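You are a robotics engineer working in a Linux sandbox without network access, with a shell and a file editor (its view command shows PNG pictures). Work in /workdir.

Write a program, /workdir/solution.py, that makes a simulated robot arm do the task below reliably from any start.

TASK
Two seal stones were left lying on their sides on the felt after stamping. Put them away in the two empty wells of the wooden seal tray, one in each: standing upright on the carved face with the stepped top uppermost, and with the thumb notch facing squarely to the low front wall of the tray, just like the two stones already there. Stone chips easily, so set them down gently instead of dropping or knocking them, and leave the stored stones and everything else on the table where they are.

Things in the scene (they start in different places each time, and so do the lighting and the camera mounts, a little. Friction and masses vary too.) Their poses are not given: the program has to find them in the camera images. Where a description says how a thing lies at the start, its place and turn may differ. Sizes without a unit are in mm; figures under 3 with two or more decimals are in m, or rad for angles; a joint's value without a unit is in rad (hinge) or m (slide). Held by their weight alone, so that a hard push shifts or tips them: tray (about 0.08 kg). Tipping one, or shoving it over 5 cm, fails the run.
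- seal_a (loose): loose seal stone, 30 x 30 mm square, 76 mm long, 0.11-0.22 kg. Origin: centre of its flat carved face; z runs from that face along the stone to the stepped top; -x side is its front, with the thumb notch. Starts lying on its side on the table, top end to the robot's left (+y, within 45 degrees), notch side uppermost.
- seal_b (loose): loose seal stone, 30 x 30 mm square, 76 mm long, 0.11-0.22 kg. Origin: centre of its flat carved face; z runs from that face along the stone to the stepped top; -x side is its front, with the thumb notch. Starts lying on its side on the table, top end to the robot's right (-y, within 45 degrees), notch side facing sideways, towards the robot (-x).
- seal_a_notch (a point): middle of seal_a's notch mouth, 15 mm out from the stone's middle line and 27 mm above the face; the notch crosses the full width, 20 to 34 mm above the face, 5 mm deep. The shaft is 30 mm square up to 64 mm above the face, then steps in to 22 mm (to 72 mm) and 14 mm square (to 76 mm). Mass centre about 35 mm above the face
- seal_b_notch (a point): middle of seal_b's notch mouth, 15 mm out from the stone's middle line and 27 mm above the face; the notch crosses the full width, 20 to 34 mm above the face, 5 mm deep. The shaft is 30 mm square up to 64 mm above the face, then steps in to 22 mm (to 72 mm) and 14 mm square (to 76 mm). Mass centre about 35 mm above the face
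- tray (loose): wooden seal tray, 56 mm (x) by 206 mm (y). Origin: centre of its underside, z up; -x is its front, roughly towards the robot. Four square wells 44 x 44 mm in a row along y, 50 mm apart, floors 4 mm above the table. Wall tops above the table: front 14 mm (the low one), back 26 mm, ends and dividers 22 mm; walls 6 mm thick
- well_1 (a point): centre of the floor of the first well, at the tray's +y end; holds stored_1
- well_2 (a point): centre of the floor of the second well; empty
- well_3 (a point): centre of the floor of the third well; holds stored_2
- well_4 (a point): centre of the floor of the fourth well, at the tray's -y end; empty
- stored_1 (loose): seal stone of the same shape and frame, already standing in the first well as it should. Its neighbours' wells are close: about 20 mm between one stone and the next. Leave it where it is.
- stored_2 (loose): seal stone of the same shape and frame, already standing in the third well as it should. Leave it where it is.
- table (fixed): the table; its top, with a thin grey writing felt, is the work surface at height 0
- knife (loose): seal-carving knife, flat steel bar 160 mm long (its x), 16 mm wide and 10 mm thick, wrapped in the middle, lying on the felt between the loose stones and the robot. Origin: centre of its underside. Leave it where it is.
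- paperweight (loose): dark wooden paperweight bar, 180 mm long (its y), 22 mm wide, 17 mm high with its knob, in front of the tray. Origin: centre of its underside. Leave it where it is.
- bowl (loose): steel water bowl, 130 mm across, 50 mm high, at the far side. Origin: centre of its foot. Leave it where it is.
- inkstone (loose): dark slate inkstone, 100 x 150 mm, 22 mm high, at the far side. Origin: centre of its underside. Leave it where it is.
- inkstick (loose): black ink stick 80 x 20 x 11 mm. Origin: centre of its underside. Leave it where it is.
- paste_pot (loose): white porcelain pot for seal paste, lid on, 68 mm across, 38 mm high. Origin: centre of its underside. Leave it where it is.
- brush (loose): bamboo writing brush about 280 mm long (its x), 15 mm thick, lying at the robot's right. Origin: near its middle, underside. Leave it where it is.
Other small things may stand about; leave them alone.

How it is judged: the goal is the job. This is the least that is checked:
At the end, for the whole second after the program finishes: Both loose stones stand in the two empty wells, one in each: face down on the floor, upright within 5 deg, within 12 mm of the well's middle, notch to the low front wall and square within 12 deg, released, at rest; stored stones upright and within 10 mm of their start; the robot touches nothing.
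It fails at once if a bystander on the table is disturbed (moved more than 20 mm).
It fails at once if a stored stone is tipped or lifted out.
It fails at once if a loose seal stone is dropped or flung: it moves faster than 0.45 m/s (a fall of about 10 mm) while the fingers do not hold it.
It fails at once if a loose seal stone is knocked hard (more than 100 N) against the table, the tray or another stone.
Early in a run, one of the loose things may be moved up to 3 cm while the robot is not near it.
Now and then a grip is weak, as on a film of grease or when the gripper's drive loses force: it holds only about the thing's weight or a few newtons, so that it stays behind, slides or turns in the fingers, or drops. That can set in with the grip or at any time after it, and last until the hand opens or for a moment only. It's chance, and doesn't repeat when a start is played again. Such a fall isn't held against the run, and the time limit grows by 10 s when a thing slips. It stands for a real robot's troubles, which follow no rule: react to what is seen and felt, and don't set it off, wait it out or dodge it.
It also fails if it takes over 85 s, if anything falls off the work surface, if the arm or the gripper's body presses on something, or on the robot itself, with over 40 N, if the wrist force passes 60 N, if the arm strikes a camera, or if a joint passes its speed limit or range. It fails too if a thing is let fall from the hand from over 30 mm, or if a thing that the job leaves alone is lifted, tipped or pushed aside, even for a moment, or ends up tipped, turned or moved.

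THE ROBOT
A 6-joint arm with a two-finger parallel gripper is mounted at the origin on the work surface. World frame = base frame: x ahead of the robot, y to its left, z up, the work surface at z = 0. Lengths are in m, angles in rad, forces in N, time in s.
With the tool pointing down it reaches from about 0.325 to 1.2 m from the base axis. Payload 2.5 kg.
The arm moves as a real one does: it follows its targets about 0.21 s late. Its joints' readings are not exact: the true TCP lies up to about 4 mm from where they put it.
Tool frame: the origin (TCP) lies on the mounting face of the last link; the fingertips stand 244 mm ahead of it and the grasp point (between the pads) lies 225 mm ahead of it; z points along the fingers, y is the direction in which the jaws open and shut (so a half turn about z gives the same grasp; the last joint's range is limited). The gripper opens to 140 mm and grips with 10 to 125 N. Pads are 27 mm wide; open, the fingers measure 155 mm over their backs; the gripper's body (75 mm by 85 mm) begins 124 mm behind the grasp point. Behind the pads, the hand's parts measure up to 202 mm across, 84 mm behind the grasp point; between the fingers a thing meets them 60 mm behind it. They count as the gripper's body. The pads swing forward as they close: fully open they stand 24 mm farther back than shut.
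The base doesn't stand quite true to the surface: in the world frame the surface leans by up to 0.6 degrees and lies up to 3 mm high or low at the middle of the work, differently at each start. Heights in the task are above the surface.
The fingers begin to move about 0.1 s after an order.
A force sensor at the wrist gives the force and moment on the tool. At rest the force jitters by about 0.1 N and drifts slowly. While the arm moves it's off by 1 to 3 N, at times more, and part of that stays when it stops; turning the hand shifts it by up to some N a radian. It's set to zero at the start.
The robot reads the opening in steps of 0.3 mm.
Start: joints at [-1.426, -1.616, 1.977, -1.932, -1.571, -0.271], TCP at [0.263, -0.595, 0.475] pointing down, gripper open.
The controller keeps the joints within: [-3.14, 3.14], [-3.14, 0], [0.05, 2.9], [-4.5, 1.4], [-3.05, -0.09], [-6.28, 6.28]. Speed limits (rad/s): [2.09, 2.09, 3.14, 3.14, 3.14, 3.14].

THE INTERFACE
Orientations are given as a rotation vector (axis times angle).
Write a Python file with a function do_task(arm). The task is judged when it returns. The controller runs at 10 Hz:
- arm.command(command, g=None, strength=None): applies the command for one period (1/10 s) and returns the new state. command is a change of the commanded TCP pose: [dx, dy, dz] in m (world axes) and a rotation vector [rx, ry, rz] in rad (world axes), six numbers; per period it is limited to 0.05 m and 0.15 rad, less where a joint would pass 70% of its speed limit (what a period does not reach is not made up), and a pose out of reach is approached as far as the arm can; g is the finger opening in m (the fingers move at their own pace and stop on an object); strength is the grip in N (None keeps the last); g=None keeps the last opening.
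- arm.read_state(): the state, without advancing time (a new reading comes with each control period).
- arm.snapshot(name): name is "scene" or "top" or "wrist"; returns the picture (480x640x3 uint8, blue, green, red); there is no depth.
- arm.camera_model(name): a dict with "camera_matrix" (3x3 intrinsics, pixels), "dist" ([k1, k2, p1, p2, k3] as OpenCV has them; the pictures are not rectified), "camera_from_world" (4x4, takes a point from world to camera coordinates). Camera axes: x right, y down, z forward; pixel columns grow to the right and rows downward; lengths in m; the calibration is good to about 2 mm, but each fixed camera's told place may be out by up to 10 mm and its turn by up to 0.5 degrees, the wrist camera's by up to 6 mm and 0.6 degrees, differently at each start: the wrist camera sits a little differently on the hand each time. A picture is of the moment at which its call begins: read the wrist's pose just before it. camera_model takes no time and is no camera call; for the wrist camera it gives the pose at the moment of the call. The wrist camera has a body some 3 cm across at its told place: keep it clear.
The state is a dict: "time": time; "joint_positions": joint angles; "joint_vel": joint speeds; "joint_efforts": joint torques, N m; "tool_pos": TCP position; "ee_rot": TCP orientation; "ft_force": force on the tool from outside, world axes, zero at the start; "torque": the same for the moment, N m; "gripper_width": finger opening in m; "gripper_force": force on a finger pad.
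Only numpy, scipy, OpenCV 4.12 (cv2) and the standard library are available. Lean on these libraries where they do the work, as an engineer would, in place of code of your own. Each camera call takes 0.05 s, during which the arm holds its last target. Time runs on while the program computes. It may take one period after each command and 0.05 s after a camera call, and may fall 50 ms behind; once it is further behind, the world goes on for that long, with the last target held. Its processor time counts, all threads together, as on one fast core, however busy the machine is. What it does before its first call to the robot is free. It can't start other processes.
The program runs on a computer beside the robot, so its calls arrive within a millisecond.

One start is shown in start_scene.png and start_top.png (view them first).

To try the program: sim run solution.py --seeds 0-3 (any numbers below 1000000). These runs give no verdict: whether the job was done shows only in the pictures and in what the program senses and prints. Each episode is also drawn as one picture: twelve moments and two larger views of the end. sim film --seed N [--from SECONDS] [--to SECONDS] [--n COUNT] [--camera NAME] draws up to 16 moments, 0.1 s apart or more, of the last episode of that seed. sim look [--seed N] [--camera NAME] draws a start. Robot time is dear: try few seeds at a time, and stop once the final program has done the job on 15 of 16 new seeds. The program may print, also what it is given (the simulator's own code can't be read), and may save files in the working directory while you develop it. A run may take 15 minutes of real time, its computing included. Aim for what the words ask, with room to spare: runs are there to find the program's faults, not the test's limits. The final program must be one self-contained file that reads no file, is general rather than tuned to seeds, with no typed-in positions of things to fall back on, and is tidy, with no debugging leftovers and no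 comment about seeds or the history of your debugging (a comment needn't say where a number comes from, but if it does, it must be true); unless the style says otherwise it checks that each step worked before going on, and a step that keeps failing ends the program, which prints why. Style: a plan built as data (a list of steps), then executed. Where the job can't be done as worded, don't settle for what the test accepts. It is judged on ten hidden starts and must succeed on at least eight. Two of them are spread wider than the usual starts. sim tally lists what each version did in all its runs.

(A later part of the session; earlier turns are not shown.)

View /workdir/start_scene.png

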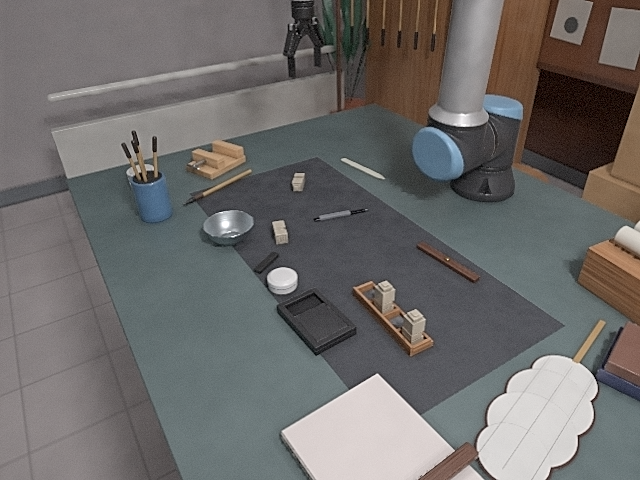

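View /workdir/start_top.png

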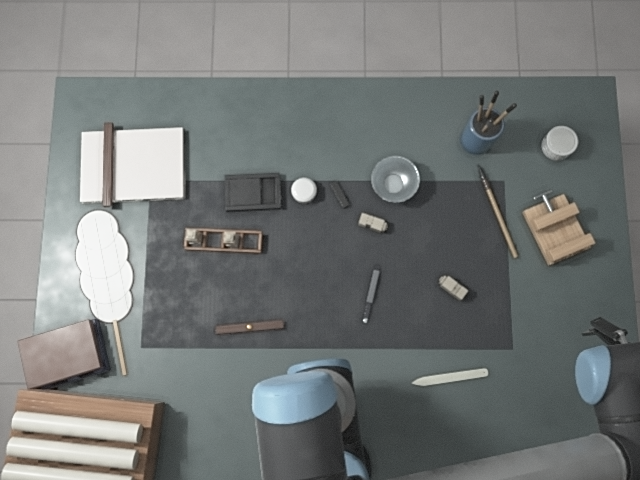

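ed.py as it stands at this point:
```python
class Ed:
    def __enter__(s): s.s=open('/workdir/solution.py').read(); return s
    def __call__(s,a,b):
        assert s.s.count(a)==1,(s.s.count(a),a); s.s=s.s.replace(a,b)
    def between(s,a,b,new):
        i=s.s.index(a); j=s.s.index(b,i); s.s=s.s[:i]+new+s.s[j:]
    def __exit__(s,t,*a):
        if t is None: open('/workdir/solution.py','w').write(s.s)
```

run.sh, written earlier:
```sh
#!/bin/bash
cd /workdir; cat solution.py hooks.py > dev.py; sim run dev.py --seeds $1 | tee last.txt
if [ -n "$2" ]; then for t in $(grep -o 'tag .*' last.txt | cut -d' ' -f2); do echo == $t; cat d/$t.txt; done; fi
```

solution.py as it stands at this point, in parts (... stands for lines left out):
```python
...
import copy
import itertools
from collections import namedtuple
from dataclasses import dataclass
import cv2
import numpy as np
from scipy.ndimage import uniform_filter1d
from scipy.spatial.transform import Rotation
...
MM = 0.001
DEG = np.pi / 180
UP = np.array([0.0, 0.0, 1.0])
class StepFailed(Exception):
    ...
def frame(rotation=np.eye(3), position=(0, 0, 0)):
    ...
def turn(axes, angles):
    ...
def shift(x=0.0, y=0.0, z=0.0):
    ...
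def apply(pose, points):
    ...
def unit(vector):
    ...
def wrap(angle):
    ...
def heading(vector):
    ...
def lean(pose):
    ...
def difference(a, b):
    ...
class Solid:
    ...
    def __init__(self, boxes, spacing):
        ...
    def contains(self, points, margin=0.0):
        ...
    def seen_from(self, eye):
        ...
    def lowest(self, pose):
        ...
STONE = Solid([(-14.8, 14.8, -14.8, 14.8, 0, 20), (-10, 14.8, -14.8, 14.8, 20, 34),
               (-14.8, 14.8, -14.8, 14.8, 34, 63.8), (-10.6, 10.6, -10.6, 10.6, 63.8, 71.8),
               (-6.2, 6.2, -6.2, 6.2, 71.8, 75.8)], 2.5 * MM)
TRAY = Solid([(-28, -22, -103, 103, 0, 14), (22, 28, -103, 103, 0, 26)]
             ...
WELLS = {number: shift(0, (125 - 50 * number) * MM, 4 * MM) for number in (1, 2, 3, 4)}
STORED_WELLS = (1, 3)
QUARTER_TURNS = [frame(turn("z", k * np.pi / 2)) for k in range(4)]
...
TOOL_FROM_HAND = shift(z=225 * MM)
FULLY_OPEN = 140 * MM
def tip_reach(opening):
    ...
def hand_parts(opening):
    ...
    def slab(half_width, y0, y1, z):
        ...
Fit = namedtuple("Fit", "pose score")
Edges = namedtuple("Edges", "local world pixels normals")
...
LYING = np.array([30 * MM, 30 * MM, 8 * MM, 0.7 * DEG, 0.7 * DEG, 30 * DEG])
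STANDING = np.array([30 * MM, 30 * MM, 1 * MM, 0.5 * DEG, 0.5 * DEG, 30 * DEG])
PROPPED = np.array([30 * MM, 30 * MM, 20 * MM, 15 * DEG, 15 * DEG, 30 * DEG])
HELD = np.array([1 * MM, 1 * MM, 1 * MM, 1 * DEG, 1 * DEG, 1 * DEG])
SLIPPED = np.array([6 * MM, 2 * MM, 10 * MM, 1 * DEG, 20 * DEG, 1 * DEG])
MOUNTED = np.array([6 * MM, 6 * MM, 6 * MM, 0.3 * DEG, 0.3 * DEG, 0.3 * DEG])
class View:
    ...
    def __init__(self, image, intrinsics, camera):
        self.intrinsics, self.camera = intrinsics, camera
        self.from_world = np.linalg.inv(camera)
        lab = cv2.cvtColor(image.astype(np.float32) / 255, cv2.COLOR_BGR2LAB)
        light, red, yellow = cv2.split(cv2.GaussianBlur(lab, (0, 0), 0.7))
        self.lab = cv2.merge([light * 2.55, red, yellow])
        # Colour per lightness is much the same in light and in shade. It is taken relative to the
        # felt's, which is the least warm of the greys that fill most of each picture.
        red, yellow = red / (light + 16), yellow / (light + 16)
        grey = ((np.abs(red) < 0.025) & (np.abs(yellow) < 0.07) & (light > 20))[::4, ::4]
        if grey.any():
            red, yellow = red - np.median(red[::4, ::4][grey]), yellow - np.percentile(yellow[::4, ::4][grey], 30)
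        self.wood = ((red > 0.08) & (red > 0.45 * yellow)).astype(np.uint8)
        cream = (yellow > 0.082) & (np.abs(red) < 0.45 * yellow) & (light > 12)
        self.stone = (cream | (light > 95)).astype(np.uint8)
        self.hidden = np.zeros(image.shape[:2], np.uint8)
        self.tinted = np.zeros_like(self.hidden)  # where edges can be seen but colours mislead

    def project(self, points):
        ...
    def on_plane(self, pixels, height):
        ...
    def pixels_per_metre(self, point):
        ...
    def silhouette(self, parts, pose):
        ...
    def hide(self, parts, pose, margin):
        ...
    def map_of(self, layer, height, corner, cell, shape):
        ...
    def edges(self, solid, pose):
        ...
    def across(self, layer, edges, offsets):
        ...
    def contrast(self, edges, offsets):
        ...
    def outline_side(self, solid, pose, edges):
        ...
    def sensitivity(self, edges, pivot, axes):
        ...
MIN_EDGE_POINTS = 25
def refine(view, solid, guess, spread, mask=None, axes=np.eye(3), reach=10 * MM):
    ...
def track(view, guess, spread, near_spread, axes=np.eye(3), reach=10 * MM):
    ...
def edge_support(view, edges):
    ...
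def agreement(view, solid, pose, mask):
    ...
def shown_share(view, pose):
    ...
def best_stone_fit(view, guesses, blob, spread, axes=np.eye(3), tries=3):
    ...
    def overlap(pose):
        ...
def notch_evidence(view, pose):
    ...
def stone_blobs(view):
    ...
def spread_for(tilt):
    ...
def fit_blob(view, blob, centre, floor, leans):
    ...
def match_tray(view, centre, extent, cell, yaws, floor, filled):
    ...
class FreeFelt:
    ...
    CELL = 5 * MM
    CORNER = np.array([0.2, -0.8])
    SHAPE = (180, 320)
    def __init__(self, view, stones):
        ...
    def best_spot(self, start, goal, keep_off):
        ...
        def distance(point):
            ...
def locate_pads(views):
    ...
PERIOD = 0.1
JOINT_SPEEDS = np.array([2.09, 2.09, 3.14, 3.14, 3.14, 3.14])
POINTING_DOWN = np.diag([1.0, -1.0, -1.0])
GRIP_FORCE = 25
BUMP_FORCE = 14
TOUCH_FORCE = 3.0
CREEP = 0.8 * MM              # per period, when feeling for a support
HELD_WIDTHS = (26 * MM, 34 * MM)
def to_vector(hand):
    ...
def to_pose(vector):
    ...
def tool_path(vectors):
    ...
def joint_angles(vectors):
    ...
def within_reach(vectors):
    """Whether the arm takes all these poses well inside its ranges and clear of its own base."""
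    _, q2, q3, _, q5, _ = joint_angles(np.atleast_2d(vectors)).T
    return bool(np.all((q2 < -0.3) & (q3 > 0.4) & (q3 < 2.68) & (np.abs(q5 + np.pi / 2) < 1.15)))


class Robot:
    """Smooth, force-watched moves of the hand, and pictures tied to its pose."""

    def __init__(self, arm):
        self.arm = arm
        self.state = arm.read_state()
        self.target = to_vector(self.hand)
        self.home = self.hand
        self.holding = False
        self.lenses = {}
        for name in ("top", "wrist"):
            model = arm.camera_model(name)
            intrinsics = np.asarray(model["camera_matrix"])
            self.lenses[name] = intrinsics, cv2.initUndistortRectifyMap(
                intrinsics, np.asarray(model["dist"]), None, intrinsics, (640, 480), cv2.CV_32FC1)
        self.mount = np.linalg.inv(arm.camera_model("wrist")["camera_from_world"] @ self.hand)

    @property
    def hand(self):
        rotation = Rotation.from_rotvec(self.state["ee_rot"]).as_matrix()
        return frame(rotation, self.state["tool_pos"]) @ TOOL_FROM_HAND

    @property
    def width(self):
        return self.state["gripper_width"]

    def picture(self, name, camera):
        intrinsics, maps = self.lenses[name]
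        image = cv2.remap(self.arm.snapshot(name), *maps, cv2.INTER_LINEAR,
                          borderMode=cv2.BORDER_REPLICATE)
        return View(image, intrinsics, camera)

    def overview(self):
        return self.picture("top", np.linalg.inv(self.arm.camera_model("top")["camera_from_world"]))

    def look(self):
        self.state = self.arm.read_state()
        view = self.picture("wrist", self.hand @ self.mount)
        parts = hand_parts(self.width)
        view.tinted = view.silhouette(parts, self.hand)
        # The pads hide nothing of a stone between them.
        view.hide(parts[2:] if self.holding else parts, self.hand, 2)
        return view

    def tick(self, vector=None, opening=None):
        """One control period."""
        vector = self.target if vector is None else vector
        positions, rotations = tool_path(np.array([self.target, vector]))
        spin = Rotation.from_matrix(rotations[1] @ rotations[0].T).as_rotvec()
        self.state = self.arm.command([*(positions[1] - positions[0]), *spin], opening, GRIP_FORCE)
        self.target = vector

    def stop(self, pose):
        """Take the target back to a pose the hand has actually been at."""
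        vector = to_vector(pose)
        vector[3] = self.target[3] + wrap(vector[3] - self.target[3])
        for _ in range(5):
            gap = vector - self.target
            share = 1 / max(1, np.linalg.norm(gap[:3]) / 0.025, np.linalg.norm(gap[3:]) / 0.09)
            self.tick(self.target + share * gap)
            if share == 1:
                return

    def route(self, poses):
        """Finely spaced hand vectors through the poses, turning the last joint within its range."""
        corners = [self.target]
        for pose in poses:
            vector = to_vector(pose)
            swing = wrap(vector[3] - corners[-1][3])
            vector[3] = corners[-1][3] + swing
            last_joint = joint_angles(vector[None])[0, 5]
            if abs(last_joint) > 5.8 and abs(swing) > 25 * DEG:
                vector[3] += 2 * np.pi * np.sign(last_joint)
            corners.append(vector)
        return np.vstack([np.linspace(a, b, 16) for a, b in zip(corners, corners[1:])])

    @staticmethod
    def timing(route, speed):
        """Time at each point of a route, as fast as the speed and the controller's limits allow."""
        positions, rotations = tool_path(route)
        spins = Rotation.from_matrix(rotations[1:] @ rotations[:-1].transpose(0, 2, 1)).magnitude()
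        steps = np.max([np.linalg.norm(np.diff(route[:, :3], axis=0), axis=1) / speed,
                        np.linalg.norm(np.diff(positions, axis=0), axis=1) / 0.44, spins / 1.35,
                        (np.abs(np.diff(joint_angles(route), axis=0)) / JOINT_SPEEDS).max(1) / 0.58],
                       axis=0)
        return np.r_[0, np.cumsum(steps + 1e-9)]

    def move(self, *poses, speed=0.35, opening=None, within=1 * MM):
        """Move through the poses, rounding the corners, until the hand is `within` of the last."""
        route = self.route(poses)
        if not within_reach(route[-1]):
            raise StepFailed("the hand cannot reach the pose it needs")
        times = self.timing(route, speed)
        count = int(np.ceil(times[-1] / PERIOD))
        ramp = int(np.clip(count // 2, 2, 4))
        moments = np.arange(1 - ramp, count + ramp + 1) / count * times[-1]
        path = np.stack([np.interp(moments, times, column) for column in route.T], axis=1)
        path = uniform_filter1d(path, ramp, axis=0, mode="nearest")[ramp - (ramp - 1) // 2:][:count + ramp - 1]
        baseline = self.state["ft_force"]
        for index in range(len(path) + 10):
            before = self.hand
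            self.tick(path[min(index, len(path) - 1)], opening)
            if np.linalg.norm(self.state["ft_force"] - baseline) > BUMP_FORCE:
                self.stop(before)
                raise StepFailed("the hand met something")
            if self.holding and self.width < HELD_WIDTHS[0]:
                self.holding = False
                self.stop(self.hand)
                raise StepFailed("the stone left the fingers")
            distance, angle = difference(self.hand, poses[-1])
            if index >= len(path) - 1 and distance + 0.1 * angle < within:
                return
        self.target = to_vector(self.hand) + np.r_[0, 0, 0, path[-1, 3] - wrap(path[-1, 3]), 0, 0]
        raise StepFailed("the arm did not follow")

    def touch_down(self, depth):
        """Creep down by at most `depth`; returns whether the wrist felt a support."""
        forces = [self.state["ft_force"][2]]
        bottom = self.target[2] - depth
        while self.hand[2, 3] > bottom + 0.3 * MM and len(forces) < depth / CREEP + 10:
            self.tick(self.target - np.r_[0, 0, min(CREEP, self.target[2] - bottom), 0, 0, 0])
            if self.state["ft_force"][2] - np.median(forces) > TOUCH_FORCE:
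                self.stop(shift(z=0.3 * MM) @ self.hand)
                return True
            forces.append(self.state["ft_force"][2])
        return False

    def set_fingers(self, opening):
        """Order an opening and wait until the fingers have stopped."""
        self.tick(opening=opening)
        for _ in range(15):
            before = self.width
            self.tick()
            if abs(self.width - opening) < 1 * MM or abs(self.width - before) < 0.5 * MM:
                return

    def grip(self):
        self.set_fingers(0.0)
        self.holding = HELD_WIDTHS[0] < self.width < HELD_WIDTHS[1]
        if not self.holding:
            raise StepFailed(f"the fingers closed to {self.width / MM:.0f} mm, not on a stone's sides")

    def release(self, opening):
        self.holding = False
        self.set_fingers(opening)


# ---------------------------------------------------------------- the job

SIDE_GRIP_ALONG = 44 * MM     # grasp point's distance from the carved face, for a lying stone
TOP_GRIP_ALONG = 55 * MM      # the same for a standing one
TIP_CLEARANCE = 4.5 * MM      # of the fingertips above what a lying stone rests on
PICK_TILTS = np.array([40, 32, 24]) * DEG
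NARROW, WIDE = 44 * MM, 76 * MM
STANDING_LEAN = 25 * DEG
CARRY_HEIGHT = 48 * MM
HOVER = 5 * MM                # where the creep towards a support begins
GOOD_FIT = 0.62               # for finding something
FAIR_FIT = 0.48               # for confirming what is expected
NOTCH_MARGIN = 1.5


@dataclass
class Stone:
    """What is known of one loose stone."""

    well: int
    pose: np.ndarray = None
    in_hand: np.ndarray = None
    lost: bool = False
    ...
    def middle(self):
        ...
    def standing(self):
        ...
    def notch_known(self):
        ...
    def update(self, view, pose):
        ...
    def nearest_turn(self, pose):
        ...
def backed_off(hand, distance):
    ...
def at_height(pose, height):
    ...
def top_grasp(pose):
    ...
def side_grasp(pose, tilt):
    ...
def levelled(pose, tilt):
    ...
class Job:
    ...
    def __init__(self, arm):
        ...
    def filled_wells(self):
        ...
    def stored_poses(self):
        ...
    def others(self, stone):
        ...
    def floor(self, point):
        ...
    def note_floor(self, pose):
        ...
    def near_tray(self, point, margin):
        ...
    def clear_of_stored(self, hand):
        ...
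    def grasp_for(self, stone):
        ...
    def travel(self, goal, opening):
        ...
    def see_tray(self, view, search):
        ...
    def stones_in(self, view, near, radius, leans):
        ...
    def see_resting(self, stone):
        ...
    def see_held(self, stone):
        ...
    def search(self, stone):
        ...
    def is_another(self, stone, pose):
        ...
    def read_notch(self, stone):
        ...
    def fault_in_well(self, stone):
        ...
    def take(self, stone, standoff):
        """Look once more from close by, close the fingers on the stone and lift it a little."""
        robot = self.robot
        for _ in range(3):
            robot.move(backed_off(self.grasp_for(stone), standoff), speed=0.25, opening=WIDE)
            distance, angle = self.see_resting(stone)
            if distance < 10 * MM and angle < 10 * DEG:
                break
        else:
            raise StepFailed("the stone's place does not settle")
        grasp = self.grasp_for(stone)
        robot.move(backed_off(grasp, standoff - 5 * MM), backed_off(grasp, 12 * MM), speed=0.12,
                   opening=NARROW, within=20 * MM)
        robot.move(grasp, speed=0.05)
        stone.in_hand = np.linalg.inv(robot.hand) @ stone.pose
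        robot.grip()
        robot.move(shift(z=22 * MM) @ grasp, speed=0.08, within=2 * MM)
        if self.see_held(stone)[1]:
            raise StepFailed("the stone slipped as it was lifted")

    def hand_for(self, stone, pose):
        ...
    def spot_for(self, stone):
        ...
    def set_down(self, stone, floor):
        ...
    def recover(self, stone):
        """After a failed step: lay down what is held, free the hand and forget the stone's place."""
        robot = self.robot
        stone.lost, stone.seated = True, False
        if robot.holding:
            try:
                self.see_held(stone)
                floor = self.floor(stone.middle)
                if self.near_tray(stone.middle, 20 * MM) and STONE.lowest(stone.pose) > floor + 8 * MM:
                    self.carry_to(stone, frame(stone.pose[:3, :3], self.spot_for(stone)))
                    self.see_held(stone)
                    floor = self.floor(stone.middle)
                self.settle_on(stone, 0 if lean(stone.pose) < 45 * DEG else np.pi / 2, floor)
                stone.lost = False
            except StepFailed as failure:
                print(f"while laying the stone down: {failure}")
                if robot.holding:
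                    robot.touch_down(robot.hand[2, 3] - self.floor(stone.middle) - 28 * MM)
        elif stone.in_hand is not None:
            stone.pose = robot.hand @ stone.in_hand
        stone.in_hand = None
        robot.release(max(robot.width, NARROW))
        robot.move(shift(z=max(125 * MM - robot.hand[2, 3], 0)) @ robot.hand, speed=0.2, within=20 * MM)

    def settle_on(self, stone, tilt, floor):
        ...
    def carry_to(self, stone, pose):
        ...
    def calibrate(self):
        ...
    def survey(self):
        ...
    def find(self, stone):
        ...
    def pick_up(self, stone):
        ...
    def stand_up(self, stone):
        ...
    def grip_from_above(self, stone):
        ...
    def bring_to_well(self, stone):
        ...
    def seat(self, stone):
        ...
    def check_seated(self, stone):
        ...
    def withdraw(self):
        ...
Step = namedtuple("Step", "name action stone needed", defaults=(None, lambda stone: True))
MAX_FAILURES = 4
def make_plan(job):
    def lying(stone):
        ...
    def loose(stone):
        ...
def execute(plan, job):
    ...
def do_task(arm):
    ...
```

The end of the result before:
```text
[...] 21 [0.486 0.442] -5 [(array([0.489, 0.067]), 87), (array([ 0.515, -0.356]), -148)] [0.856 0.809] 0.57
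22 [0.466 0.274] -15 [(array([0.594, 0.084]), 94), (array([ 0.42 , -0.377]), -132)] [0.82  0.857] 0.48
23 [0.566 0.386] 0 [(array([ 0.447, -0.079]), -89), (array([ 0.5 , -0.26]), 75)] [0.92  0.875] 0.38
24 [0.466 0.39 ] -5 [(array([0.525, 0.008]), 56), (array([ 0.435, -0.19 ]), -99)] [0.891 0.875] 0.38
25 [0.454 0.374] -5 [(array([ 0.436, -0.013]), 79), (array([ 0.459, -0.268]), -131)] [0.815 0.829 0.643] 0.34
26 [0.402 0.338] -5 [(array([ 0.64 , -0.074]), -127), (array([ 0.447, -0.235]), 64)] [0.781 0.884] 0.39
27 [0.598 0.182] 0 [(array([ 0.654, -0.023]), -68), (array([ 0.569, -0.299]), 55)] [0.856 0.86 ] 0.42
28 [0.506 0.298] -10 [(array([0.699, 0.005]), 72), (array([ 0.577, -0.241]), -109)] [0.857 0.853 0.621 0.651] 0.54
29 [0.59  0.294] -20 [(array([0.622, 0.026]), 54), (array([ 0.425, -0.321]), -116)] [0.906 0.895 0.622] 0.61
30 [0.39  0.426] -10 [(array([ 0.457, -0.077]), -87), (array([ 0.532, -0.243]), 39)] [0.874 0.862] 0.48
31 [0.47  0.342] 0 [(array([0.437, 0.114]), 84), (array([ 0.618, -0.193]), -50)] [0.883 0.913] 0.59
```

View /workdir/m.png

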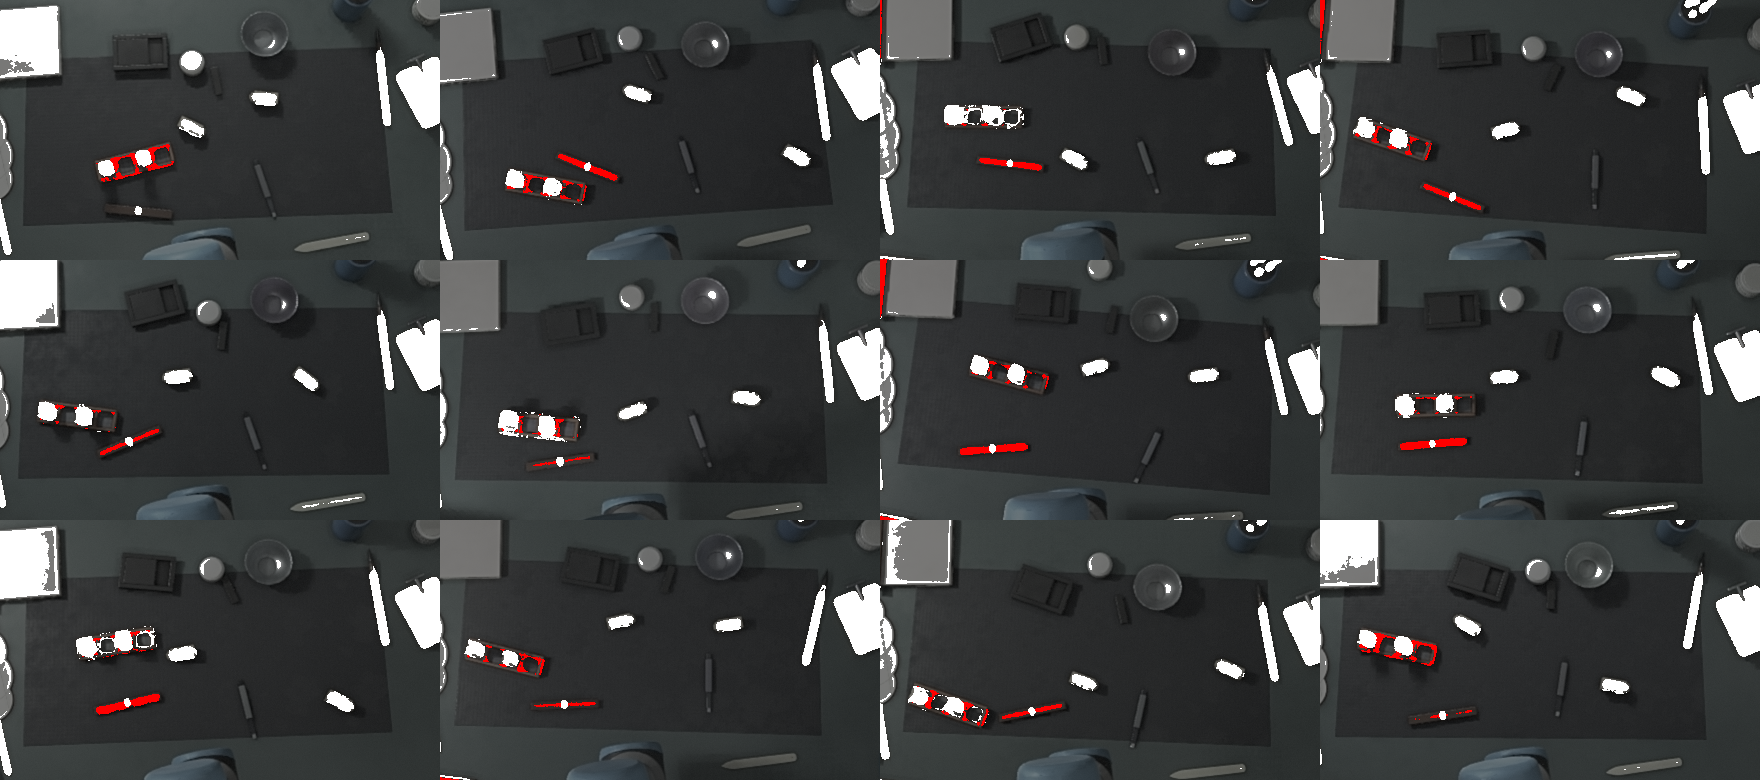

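```bash
cd /workdir; python3 - <<'E'
import pickle,solution as S
from solution import *
np.set_printoptions(precision=3,suppress=True,linewidth=200)
m=pickle.load(open('d/probe.pkl','rb'))[1][1][2];out=[]
def ratios(im):
    l,a,b=cv2.split(cv2.GaussianBlur(cv2.cvtColor(im.astype(np.float32)/255,cv2.COLOR_BGR2LAB),(0,0),.7))
    r,y=a/(l+16),b/(l+16);g=((abs(r)<.025)&(abs(y)<.07)&(l>20));r0,y0=np.median(r[g]),np.percentile(y[g],30)
    return np.dstack([l,r-r0,y-y0]),(r0,y0)
for i in range(2,32):
    im=cv2.imread(f'pics/look_{i}.png');v=View(im,m['camera_matrix'],np.linalg.inv(m['camera_from_world']))
    F,z=ratios(im);T=match_tray(v,(.62,0),.45,4*MM,np.arange(-60,61,5)*DEG,0,(1,3))
    sil=cv2.dilate(v.silhouette(TRAY.corners,T),np.ones((5,5)))>0;P=F[sil];P=P[np.argsort(-P[:,1])[:150]]
    felt=np.median(F[250:300,330:350].reshape(-1,3),0)
    st=F[200:330,290:490].reshape(-1,3);st=st[(st[:,0]>60)&(st[:,2]>.05)]
    print(i,'wood',np.median(P,0),'stone',np.median(st,0),'felt',felt,np.array(z))
R=pickle.load(open('d/20021_22460.pkl','rb'))
for r in R['views']:
    if r['step']=='check_seated':
        F,z=ratios(r['im']);v=View(r['im'],r['K'],r['cam']);print(np.percentile(F[cv2.erode(v.wood,np.ones((5,5)))>0],[10,50,90],axis=0),z)
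im=cv2.imread('pics/part_0_2.png');F,z=ratios(im[600:,:400]);print(F[[60,127,77,100],[168,190,190,220]],F[35,190],F[200,20],z)
E
```

```text
2 wood [32.219  0.105  0.168] stone [84.348  0.001  0.09 ] felt [41.19  -0.    -0.005] [-0.015 -0.014]
3 wood [27.954  0.095  0.186] stone [66.004  0.005  0.1  ] felt [34.549  0.003 -0.009] [-0.011 -0.025]
4 wood [37.776  0.076  0.157] stone [68.963  0.004  0.098] felt [34.244  0.001 -0.003] [-0.014 -0.021]
5 wood [27.416  0.096  0.173] stone [72.012  0.002  0.101] felt [33.952  0.    -0.002] [-0.01  -0.022]
6 wood [28.178  0.082  0.161] stone [72.664  0.004  0.099] felt [34.626  0.002 -0.007] [-0.018 -0.024]
7 wood [34.853  0.086  0.176] stone [75.823  0.004  0.096] felt [39.293  0.001 -0.004] [-0.013 -0.024]
8 wood [26.622  0.089  0.156] stone [72.007  0.005  0.099] felt [35.423  0.003 -0.007] [-0.008 -0.028]
9 wood [34.188  0.081  0.155] stone [69.863  0.003  0.103] felt [34.748 -0.    -0.002] [-0.013 -0.019]
10 wood [24.42   0.086  0.18 ] stone [69.941  0.004  0.103] felt [36.088 -0.    -0.002] [-0.01  -0.017]
11 wood [32.634  0.093  0.152] stone [70.844  0.003  0.097] felt [35.26   0.001 -0.008] [-0.008 -0.018]
12 wood [23.372  0.103  0.197] stone [71.983  0.005  0.095] felt [35.435  0.001 -0.007] [-0.014 -0.01 ]
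13 wood [26.443  0.104  0.184] stone [72.396  0.006  0.099] felt [36.075  0.003 -0.009] [-0.012 -0.019]
14 wood [33.849  0.077  0.129] stone [71.103  0.005  0.091] felt [35.952  0.003 -0.01 ] [-0.016 -0.021]
15 wood [26.683  0.093  0.157] stone [70.055  0.004  0.098] felt [34.045  0.002 -0.006] [-0.011 -0.026]
16 wood [31.806  0.089  0.134] stone [76.361  0.007  0.083] felt [38.861  0.004 -0.01 ] [-0.015 -0.005]
17 wood [28.084  0.112  0.201] stone [71.362 -0.001  0.092] felt [36.905 -0.004 -0.011] [-0.007 -0.015]
18 wood [37.817  0.067  0.145] stone [70.382  0.002  0.102] felt [36.902 -0.    -0.001] [-0.009 -0.03 ]
19 wood [26.833  0.096  0.166] stone [75.193  0.     0.094] felt [34.585 -0.002 -0.009] [-0.014 -0.018]
20 wood [41.578  0.08   0.14 ] stone [68.901  0.002  0.092] felt [34.95   0.    -0.012] [-0.008 -0.016]
21 wood [27.294  0.103  0.164] stone [65.429  0.006  0.098] felt [34.501  0.003 -0.008] [-0.007 -0.024]
22 wood [36.748  0.082  0.145] stone [68.985  0.     0.092] felt [36.168 -0.003 -0.012] [-0.009 -0.014]
23 wood [29.194  0.112  0.193] stone [79.427 -0.001  0.1  ] felt [39.954 -0.004 -0.005] [ 0.    -0.025]
24 wood [26.344  0.08   0.167] stone [73.269  0.     0.098] felt [36.645 -0.001 -0.004] [-0.01 -0.02]
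25 wood [27.669  0.093  0.178] stone [67.403  0.004  0.095] felt [35.663  0.002 -0.008] [-0.006 -0.018]
26 wood [34.894  0.073  0.156] stone [71.726  0.002  0.095] felt [35.608  0.001 -0.008] [-0.009 -0.027]
27 wood [28.84   0.082  0.177] stone [69.377  0.003  0.096] felt [33.493  0.001 -0.008] [-0.01  -0.022]
28 wood [26.343  0.105  0.169] stone [69.351  0.002  0.101] felt [35.034 -0.001 -0.005] [-0.007 -0.021]
29 wood [24.878  0.101  0.196] stone [70.086 -0.     0.101] felt [35.439 -0.003 -0.008] [-0.01 -0.02]
30 wood [26.764  0.096  0.196] stone [72.555  0.001  0.099] felt [35.395 -0.001 -0.005] [-0.015 -0.02 ]
31 wood [29.764  0.114  0.179] stone [73.26   0.004  0.099] felt [35.692  0.    -0.003] [-0.006 -0.018]
Traceback (most recent call last):
  File "<stdin>", line 16, in <module>
_pickle.UnpicklingError: NEWOBJ class argument must be a type, not numpy.dtypes.UInt8DType
```

```bash
cd /workdir; python3 - <<'E'
from ed import Ed
with Ed() as rep:
    rep.between("        self.wood = ","        self.hidden = np.zeros",'''        self.wood = ((red > 0.05) & (red > 0.33 * yellow)).astype(np.uint8)
        self.bright = light > 1.4 * np.median(light[::4, ::4])
        cream = (yellow > np.where(self.bright, 0.05, 0.08)) & (np.abs(red) < 0.33 * yellow) & (light > 12)
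        self.stone = (cream | (light > 96)).astype(np.uint8)
''')
    rep('''        return self.picture("top", np.linalg.inv(self.arm.camera_model("top")["camera_from_world"]))''','''        view = self.picture("top", np.linalg.inv(self.arm.camera_model("top")["camera_from_world"]))
        view.stone &= view.bright  # from so far above, only the lit sides count
        return view''')
    rep("self.bright = light > 1.4 * np.median(light[::4, ::4])","self.bright = light > 1.4 * np.percentile(light[::4, ::4], 35)")
    rep('''                if self.near_tray(stone.middle, 20 * MM) and STONE.lowest(stone.pose) > floor + 8 * MM:
''','''                away = np.linalg.norm(stone.middle[:2] - stone.taken_at[:2]) > 25 * MM
                if away and STONE.lowest(stone.pose) > floor + 12 * MM:
''')
    rep("    lost: bool","    taken_at: np.ndarray = None\n    lost: bool")
    rep("        robot.grip()\n","        stone.taken_at = stone.middle\n        robot.grip()\n")
E
sed -i "s/;j=J(v)/;v.stone\&=v.bright;j=J(v)/" t2.py;  python3 t2.py | tail -30 | cut -c1-200; ./run.sh 2-3 v
```

```text
2 [0.45  0.226] 15 [(array([0.538, 0.071]), -121), (array([ 0.612, -0.125]), 83)] [0.876 0.866 0.631] 0.57
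3 [0.386 0.31 ] -15 [(array([0.632, 0.058]), 70), (array([ 0.442, -0.365]), -126)] [0.926 0.795 0.656 0.76 ] 0.52
4 [0.574 0.31 ] 0 [(array([0.448, 0.068]), -124), (array([ 0.442, -0.318]), 100)] [0.846 0.924] 0.59
5 [0.518 0.398] -20 [(array([0.531, 0.089]), -76), (array([ 0.613, -0.251]), 65)] [0.859 0.888] 0.57
6 [0.47  0.382] -10 [(array([0.57 , 0.112]), 97), (array([ 0.547, -0.238]), -132)] [0.898 0.699 0.637] 0.48
7 [0.442 0.326] -10 [(array([0.47 , 0.076]), 107), (array([ 0.495, -0.234]), -103)] [0.978 0.893] 0.46
8 [0.578 0.242] -15 [(array([0.592, 0.007]), -77), (array([ 0.557, -0.282]), 97)] [0.901 0.89  0.88  0.639] 0.51
9 [0.494 0.278] 0 [(array([0.567, 0.09 ]), -87), (array([ 0.552, -0.34 ]), 58)] [0.923 0.902] 0.35
10 [0.554 0.278] 5 [(array([0.522, 0.103]), 100), (array([ 0.377, -0.317]), -119)] [0.903 0.785] 0.44
11 [0.522 0.418] -15 [(array([0.611, 0.099]), -81), (array([ 0.59, -0.19]), 99)] [0.82  0.881 0.683] 0.56
12 [0.394 0.41 ] -20 [(array([0.443, 0.042]), -113), (array([ 0.464, -0.346]), 65)] [0.91  0.859] 0.59
13 [0.55  0.386] -15 [(array([0.607, 0.195]), 58), (array([ 0.424, -0.201]), -101)] [0.918 0.848] 0.47
14 [0.466 0.41 ] -10 [(array([ 0.534, -0.076]), 54), (array([ 0.47 , -0.197]), -119)] [0.924 0.845] 0.42
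15 [0.65  0.258] 5 [(array([ 0.546, -0.076]), -147), (array([ 0.509, -0.218]), 76)] [0.831 0.883] 0.55
16 [0.53  0.254] -20 [(array([0.598, 0.038]), -50), (array([ 0.623, -0.128]), 102)] [0.903 0.865] 0.51
17 [0.53  0.382] -15 [(array([ 0.553, -0.048]), 74), (array([ 0.369, -0.299]), -120)] [0.869 0.836] 0.46
18 [0.478 0.186] -10 [(array([ 0.447, -0.085]), -137), (array([ 0.396, -0.291]), 17)] [0.926 0.891] 0.4
19 [0.586 0.33 ] -20 [(array([ 0.599, -0.002]), -102), (array([ 0.7  , -0.136]), 68)] [0.889 0.83 ] 0.5
20 [0.386 0.382] -15 [(array([ 0.564, -0.093]), -86), (array([ 0.413, -0.312]), 45)] [0.864 0.857] 0.56
21 [0.482 0.446] -5 [(array([0.489, 0.067]), 87), (array([ 0.633, -0.556]), -70)] [0.946 0.624 0.7  ] 0.54
22 [0.462 0.278] -15 [(array([0.594, 0.084]), 94), (array([ 0.42 , -0.377]), -132)] [0.918 0.877] 0.62
23 [0.562 0.386] 0 [(array([ 0.447, -0.079]), -89), (array([ 0.5 , -0.26]), 74)] [0.929 0.895] 0.51
24 [0.466 0.39 ] -15 [(array([0.525, 0.008]), 56), (array([ 0.435, -0.19 ]), -99)] [0.941 0.922] 0.47
25 [0.462 0.382] -5 [(array([ 0.436, -0.013]), 79), (array([ 0.459, -0.268]), -131)] [0.919 0.869] 0.35
26 [0.406 0.334] -5 [(array([ 0.64 , -0.073]), -126), (array([ 0.447, -0.235]), 63)] [0.828 0.911 0.646] 0.41
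27 [0.602 0.19 ] 0 [(array([ 0.655, -0.023]), -70), (array([ 0.568, -0.299]), 55)] [0.863 0.892] 0.39
28 [0.502 0.298] -10 [(array([0.699, 0.005]), 72), (array([ 0.577, -0.241]), -110)] [0.889 0.885] 0.45
29 [0.586 0.298] -20 [(array([0.622, 0.026]), 54), (array([ 0.425, -0.32 ]), -116)] [0.931 0.901] 0.44
30 [0.394 0.43 ] -10 [(array([ 0.457, -0.077]), -87), (array([ 0.532, -0.243]), 39)] [0.895 0.897] 0.48
31 [0.478 0.346] 0 [(array([0.437, 0.115]), 83), (array([ 0.618, -0.193]), -50)] [0.879 0.936 0.621] 0.5
seed 2: ran (47.51 s, 0.36 s of it while the program computed)
  peaks (forces smoothed over 0.04 s; joint_speed as a share of its limit): {'wrist_N': 16.92, 'joint_speed': 0.57}
  printed:
    Both stones stand in their wells (46.2 s).
    tag 3649_22667
seed 3: ran (6.77 s, 0.52 s of it while the program computed)
  peaks (forces smoothed over 0.04 s; joint_speed as a share of its limit): {'wrist_N': 1.57, 'joint_speed': 0.48}
  printed:
    0.0 s, well 2: find the stone: no grasp of the stone is within reach
    3.5 s, well 2: find the stone: no grasp of the stone is within reach
    4.4 s, well 2: find the stone: no grasp of the stone is within reach
    5.0 s, well 2: find the stone: no grasp of the stone is within reach
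    Stopped: 'well 2: find the stone' keeps failing: no grasp of the stone is within reach
    tag 5975_22613
seed 2 drawn, picture: /workdir/pics/film_6_2.png
seed 3 drawn, picture: /workdir/pics/film_6_3.png
2 run
== 3649_22667
  0.0 calibrate
  0.0   mount [  71.2    1.5 -203.6] sc 0.73
  0.0 survey
  0.0   survey [414. 298.] -15 [(array([649.3,  35. ]), 68), (array([ 443.7, -383.3]), -129)]
  0.0 find
  3.5   rest [635.   32.3  15.3] lean 90.0 low 0.5 sc 0.89 d 15.5 a 1.8 [8. 2. 0. 2.]
  3.5 pick_up
  4.4   rest [635.   31.4  14.4] lean 90.0 low -0.4 sc 0.92 d 1.3 a 0.2 [16.  4.  0.  4.]
  6.7   held [-4.1 -0.2 18.1] pitch -48.1 lean 88.1 low 15.2 sc 0.86  [24.  6.  0.  6.]
  6.7 stand_up
  8.8   held [-4.2 -0.2 18.2] pitch -48.8 lean 0.8 low 7.6 sc 0.90  [32.  8.  0.  8.]
 10.6   touch False z 42.8 F [-1.  -1.5 -1.3 -1.4 -1.4 -1.6] low [-4.3]
 10.6   held [-4.2 -0.2 18.3] pitch -49.1 lean 1.1 low -4.5 sc 0.91  [40. 10.  0. 10.]
 11.0   touch True z 41.4 F [-1.4 -1.6 -1.5 -1.4  3.9 10.1] low [-5.9]
 11.9 grip_from_above
 13.9   rest [637.6  61.7  32.6] lean 0.3 low -5.3 sc 0.91 d 4.3 a 2.0 [40. 10.  0. 10.]
 16.2   held [-0.4  0.1 17.7] pitch -0.1 lean 0.5 low 15.0 sc 0.93  [40. 10.  0. 10.]
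 16.2 bring_to_well
 18.2   held [-0.8 -0.2 18.4] pitch -0.8 lean 0.7 low 41.5 sc 0.96  [40. 10.  0. 10.]
 18.2   tray [400.5 289.9  -2.7] [-14.9  -0.1  -0. ] sc 0.88 True
 20.6 seat
 20.6   held [-1.  -0.2 19.1] pitch -0.7 lean 0.1 low 38.5 sc 0.94  [40. 10.  0. 10.]
 20.6   tray [399.2 289.8  -2.9] [-14.8  -0.1  -0. ] sc 0.80 True
 22.8   touch True z 55.9 F [-0.9 -0.7 -1.1 -1.  11.  17.5] low [-1.1]
 23.0 check_seated
 24.1   tray [399.3 289.7  -3.3] [-14.8  -0.1   0. ] sc 0.84 True
 24.1   SEATED [ 1.1  0.3 -1.1] [ 0.  -0.2  0.1] sc 0.86
 24.1 find
 27.1   rest [ 441.9 -356.1   10.1] lean 90.0 low -4.7 sc 0.93 d 28.3 a 1.3 [ 2.   0.  -1.1 -2.1]
 27.1 pick_up
 28.0   rest [ 441.6 -355.5    9.3] lean 89.9 low -5.6 sc 0.94 d 1.1 a 0.1 [ 4.   0.  -2.3 -4.5]
 30.3   held [-3.5 -0.4 14.3] pitch -49.6 lean 89.6 low 14.4 sc 0.86  [ 6.   0.  -4.3 -7.5]
 30.3 stand_up
 32.4   held [-3.8 -0.5 14.4] pitch -50.0 lean 0.4 low 2.6 sc 0.93  [  4.2   0.   -6.3 -14.6]
 34.1   touch True z 36.4 F [-2.  -1.7 -1.9 -2.   5.  11. ] low [-8.1]
 34.5 grip_from_above
 35.8   rest [ 441.4 -353.5   30. ] lean 0.2 low -8.0 sc 0.90 d 2.8 a 0.6 [  4.2   0.   -6.3 -14.6]
 38.0   held [ 0.2 -0.4 17.8] pitch -0.3 lean 0.6 low 12.2 sc 0.94  [  4.2   0.   -6.3 -14.6]
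 38.0 bring_to_well
 41.0   held [ 0.2 -0.3 18.4] pitch -0.3 lean 0.1 low 41.7 sc 0.97  [  4.2   0.   -6.3 -14.6]
 41.0   tray [400.4 289.8  -3.2] [-15.  -0.  -0.] sc 0.84 True
 42.0 seat
 42.0   held [ 0.  -0.3 18.8] pitch -0.3 lean 0.1 low 38.3 sc 0.97  [  4.2   0.   -6.3 -14.6]
 42.0   tray [399.8 289.9  -3.5] [-14.9  -0.    0. ] sc 0.84 True
 44.2   touch True z 55.8 F [-1.4 -1.4 -1.6 -2.  10.  17.2] low [-0.9]
 44.4 check_seated
 45.5   tray [399.9 289.7  -3.6] [-14.9   0.    0. ] sc 0.85 True
 45.5   SEATED [ 0.9  0.3 -0.6] [-0.  -0.1  0.2] sc 0.87
 45.5 withdraw
== 5975_22613
  0.0 calibrate
  0.0   mount [  66.3    3.2 -200. ] sc 0.68
  0.0 survey
  0.0   survey [546. 306.] 0 [(array([433.9,  56.9]), -121), (array([ 450.3, -329.5]), 103)]
  0.0 find
  0.0   FAILED no grasp of the stone is within reach
  0.0 recover
  1.0 find
  1.0 search
  3.5   FAILED no grasp of the stone is within reach
  3.5 recover
  4.0 find
  4.0 search
  4.4   FAILED no grasp of the stone is within reach
  4.4 recover
  4.8 find
  4.8 search
  5.0   FAILED no grasp of the stone is within reach
  5.0 recover
```

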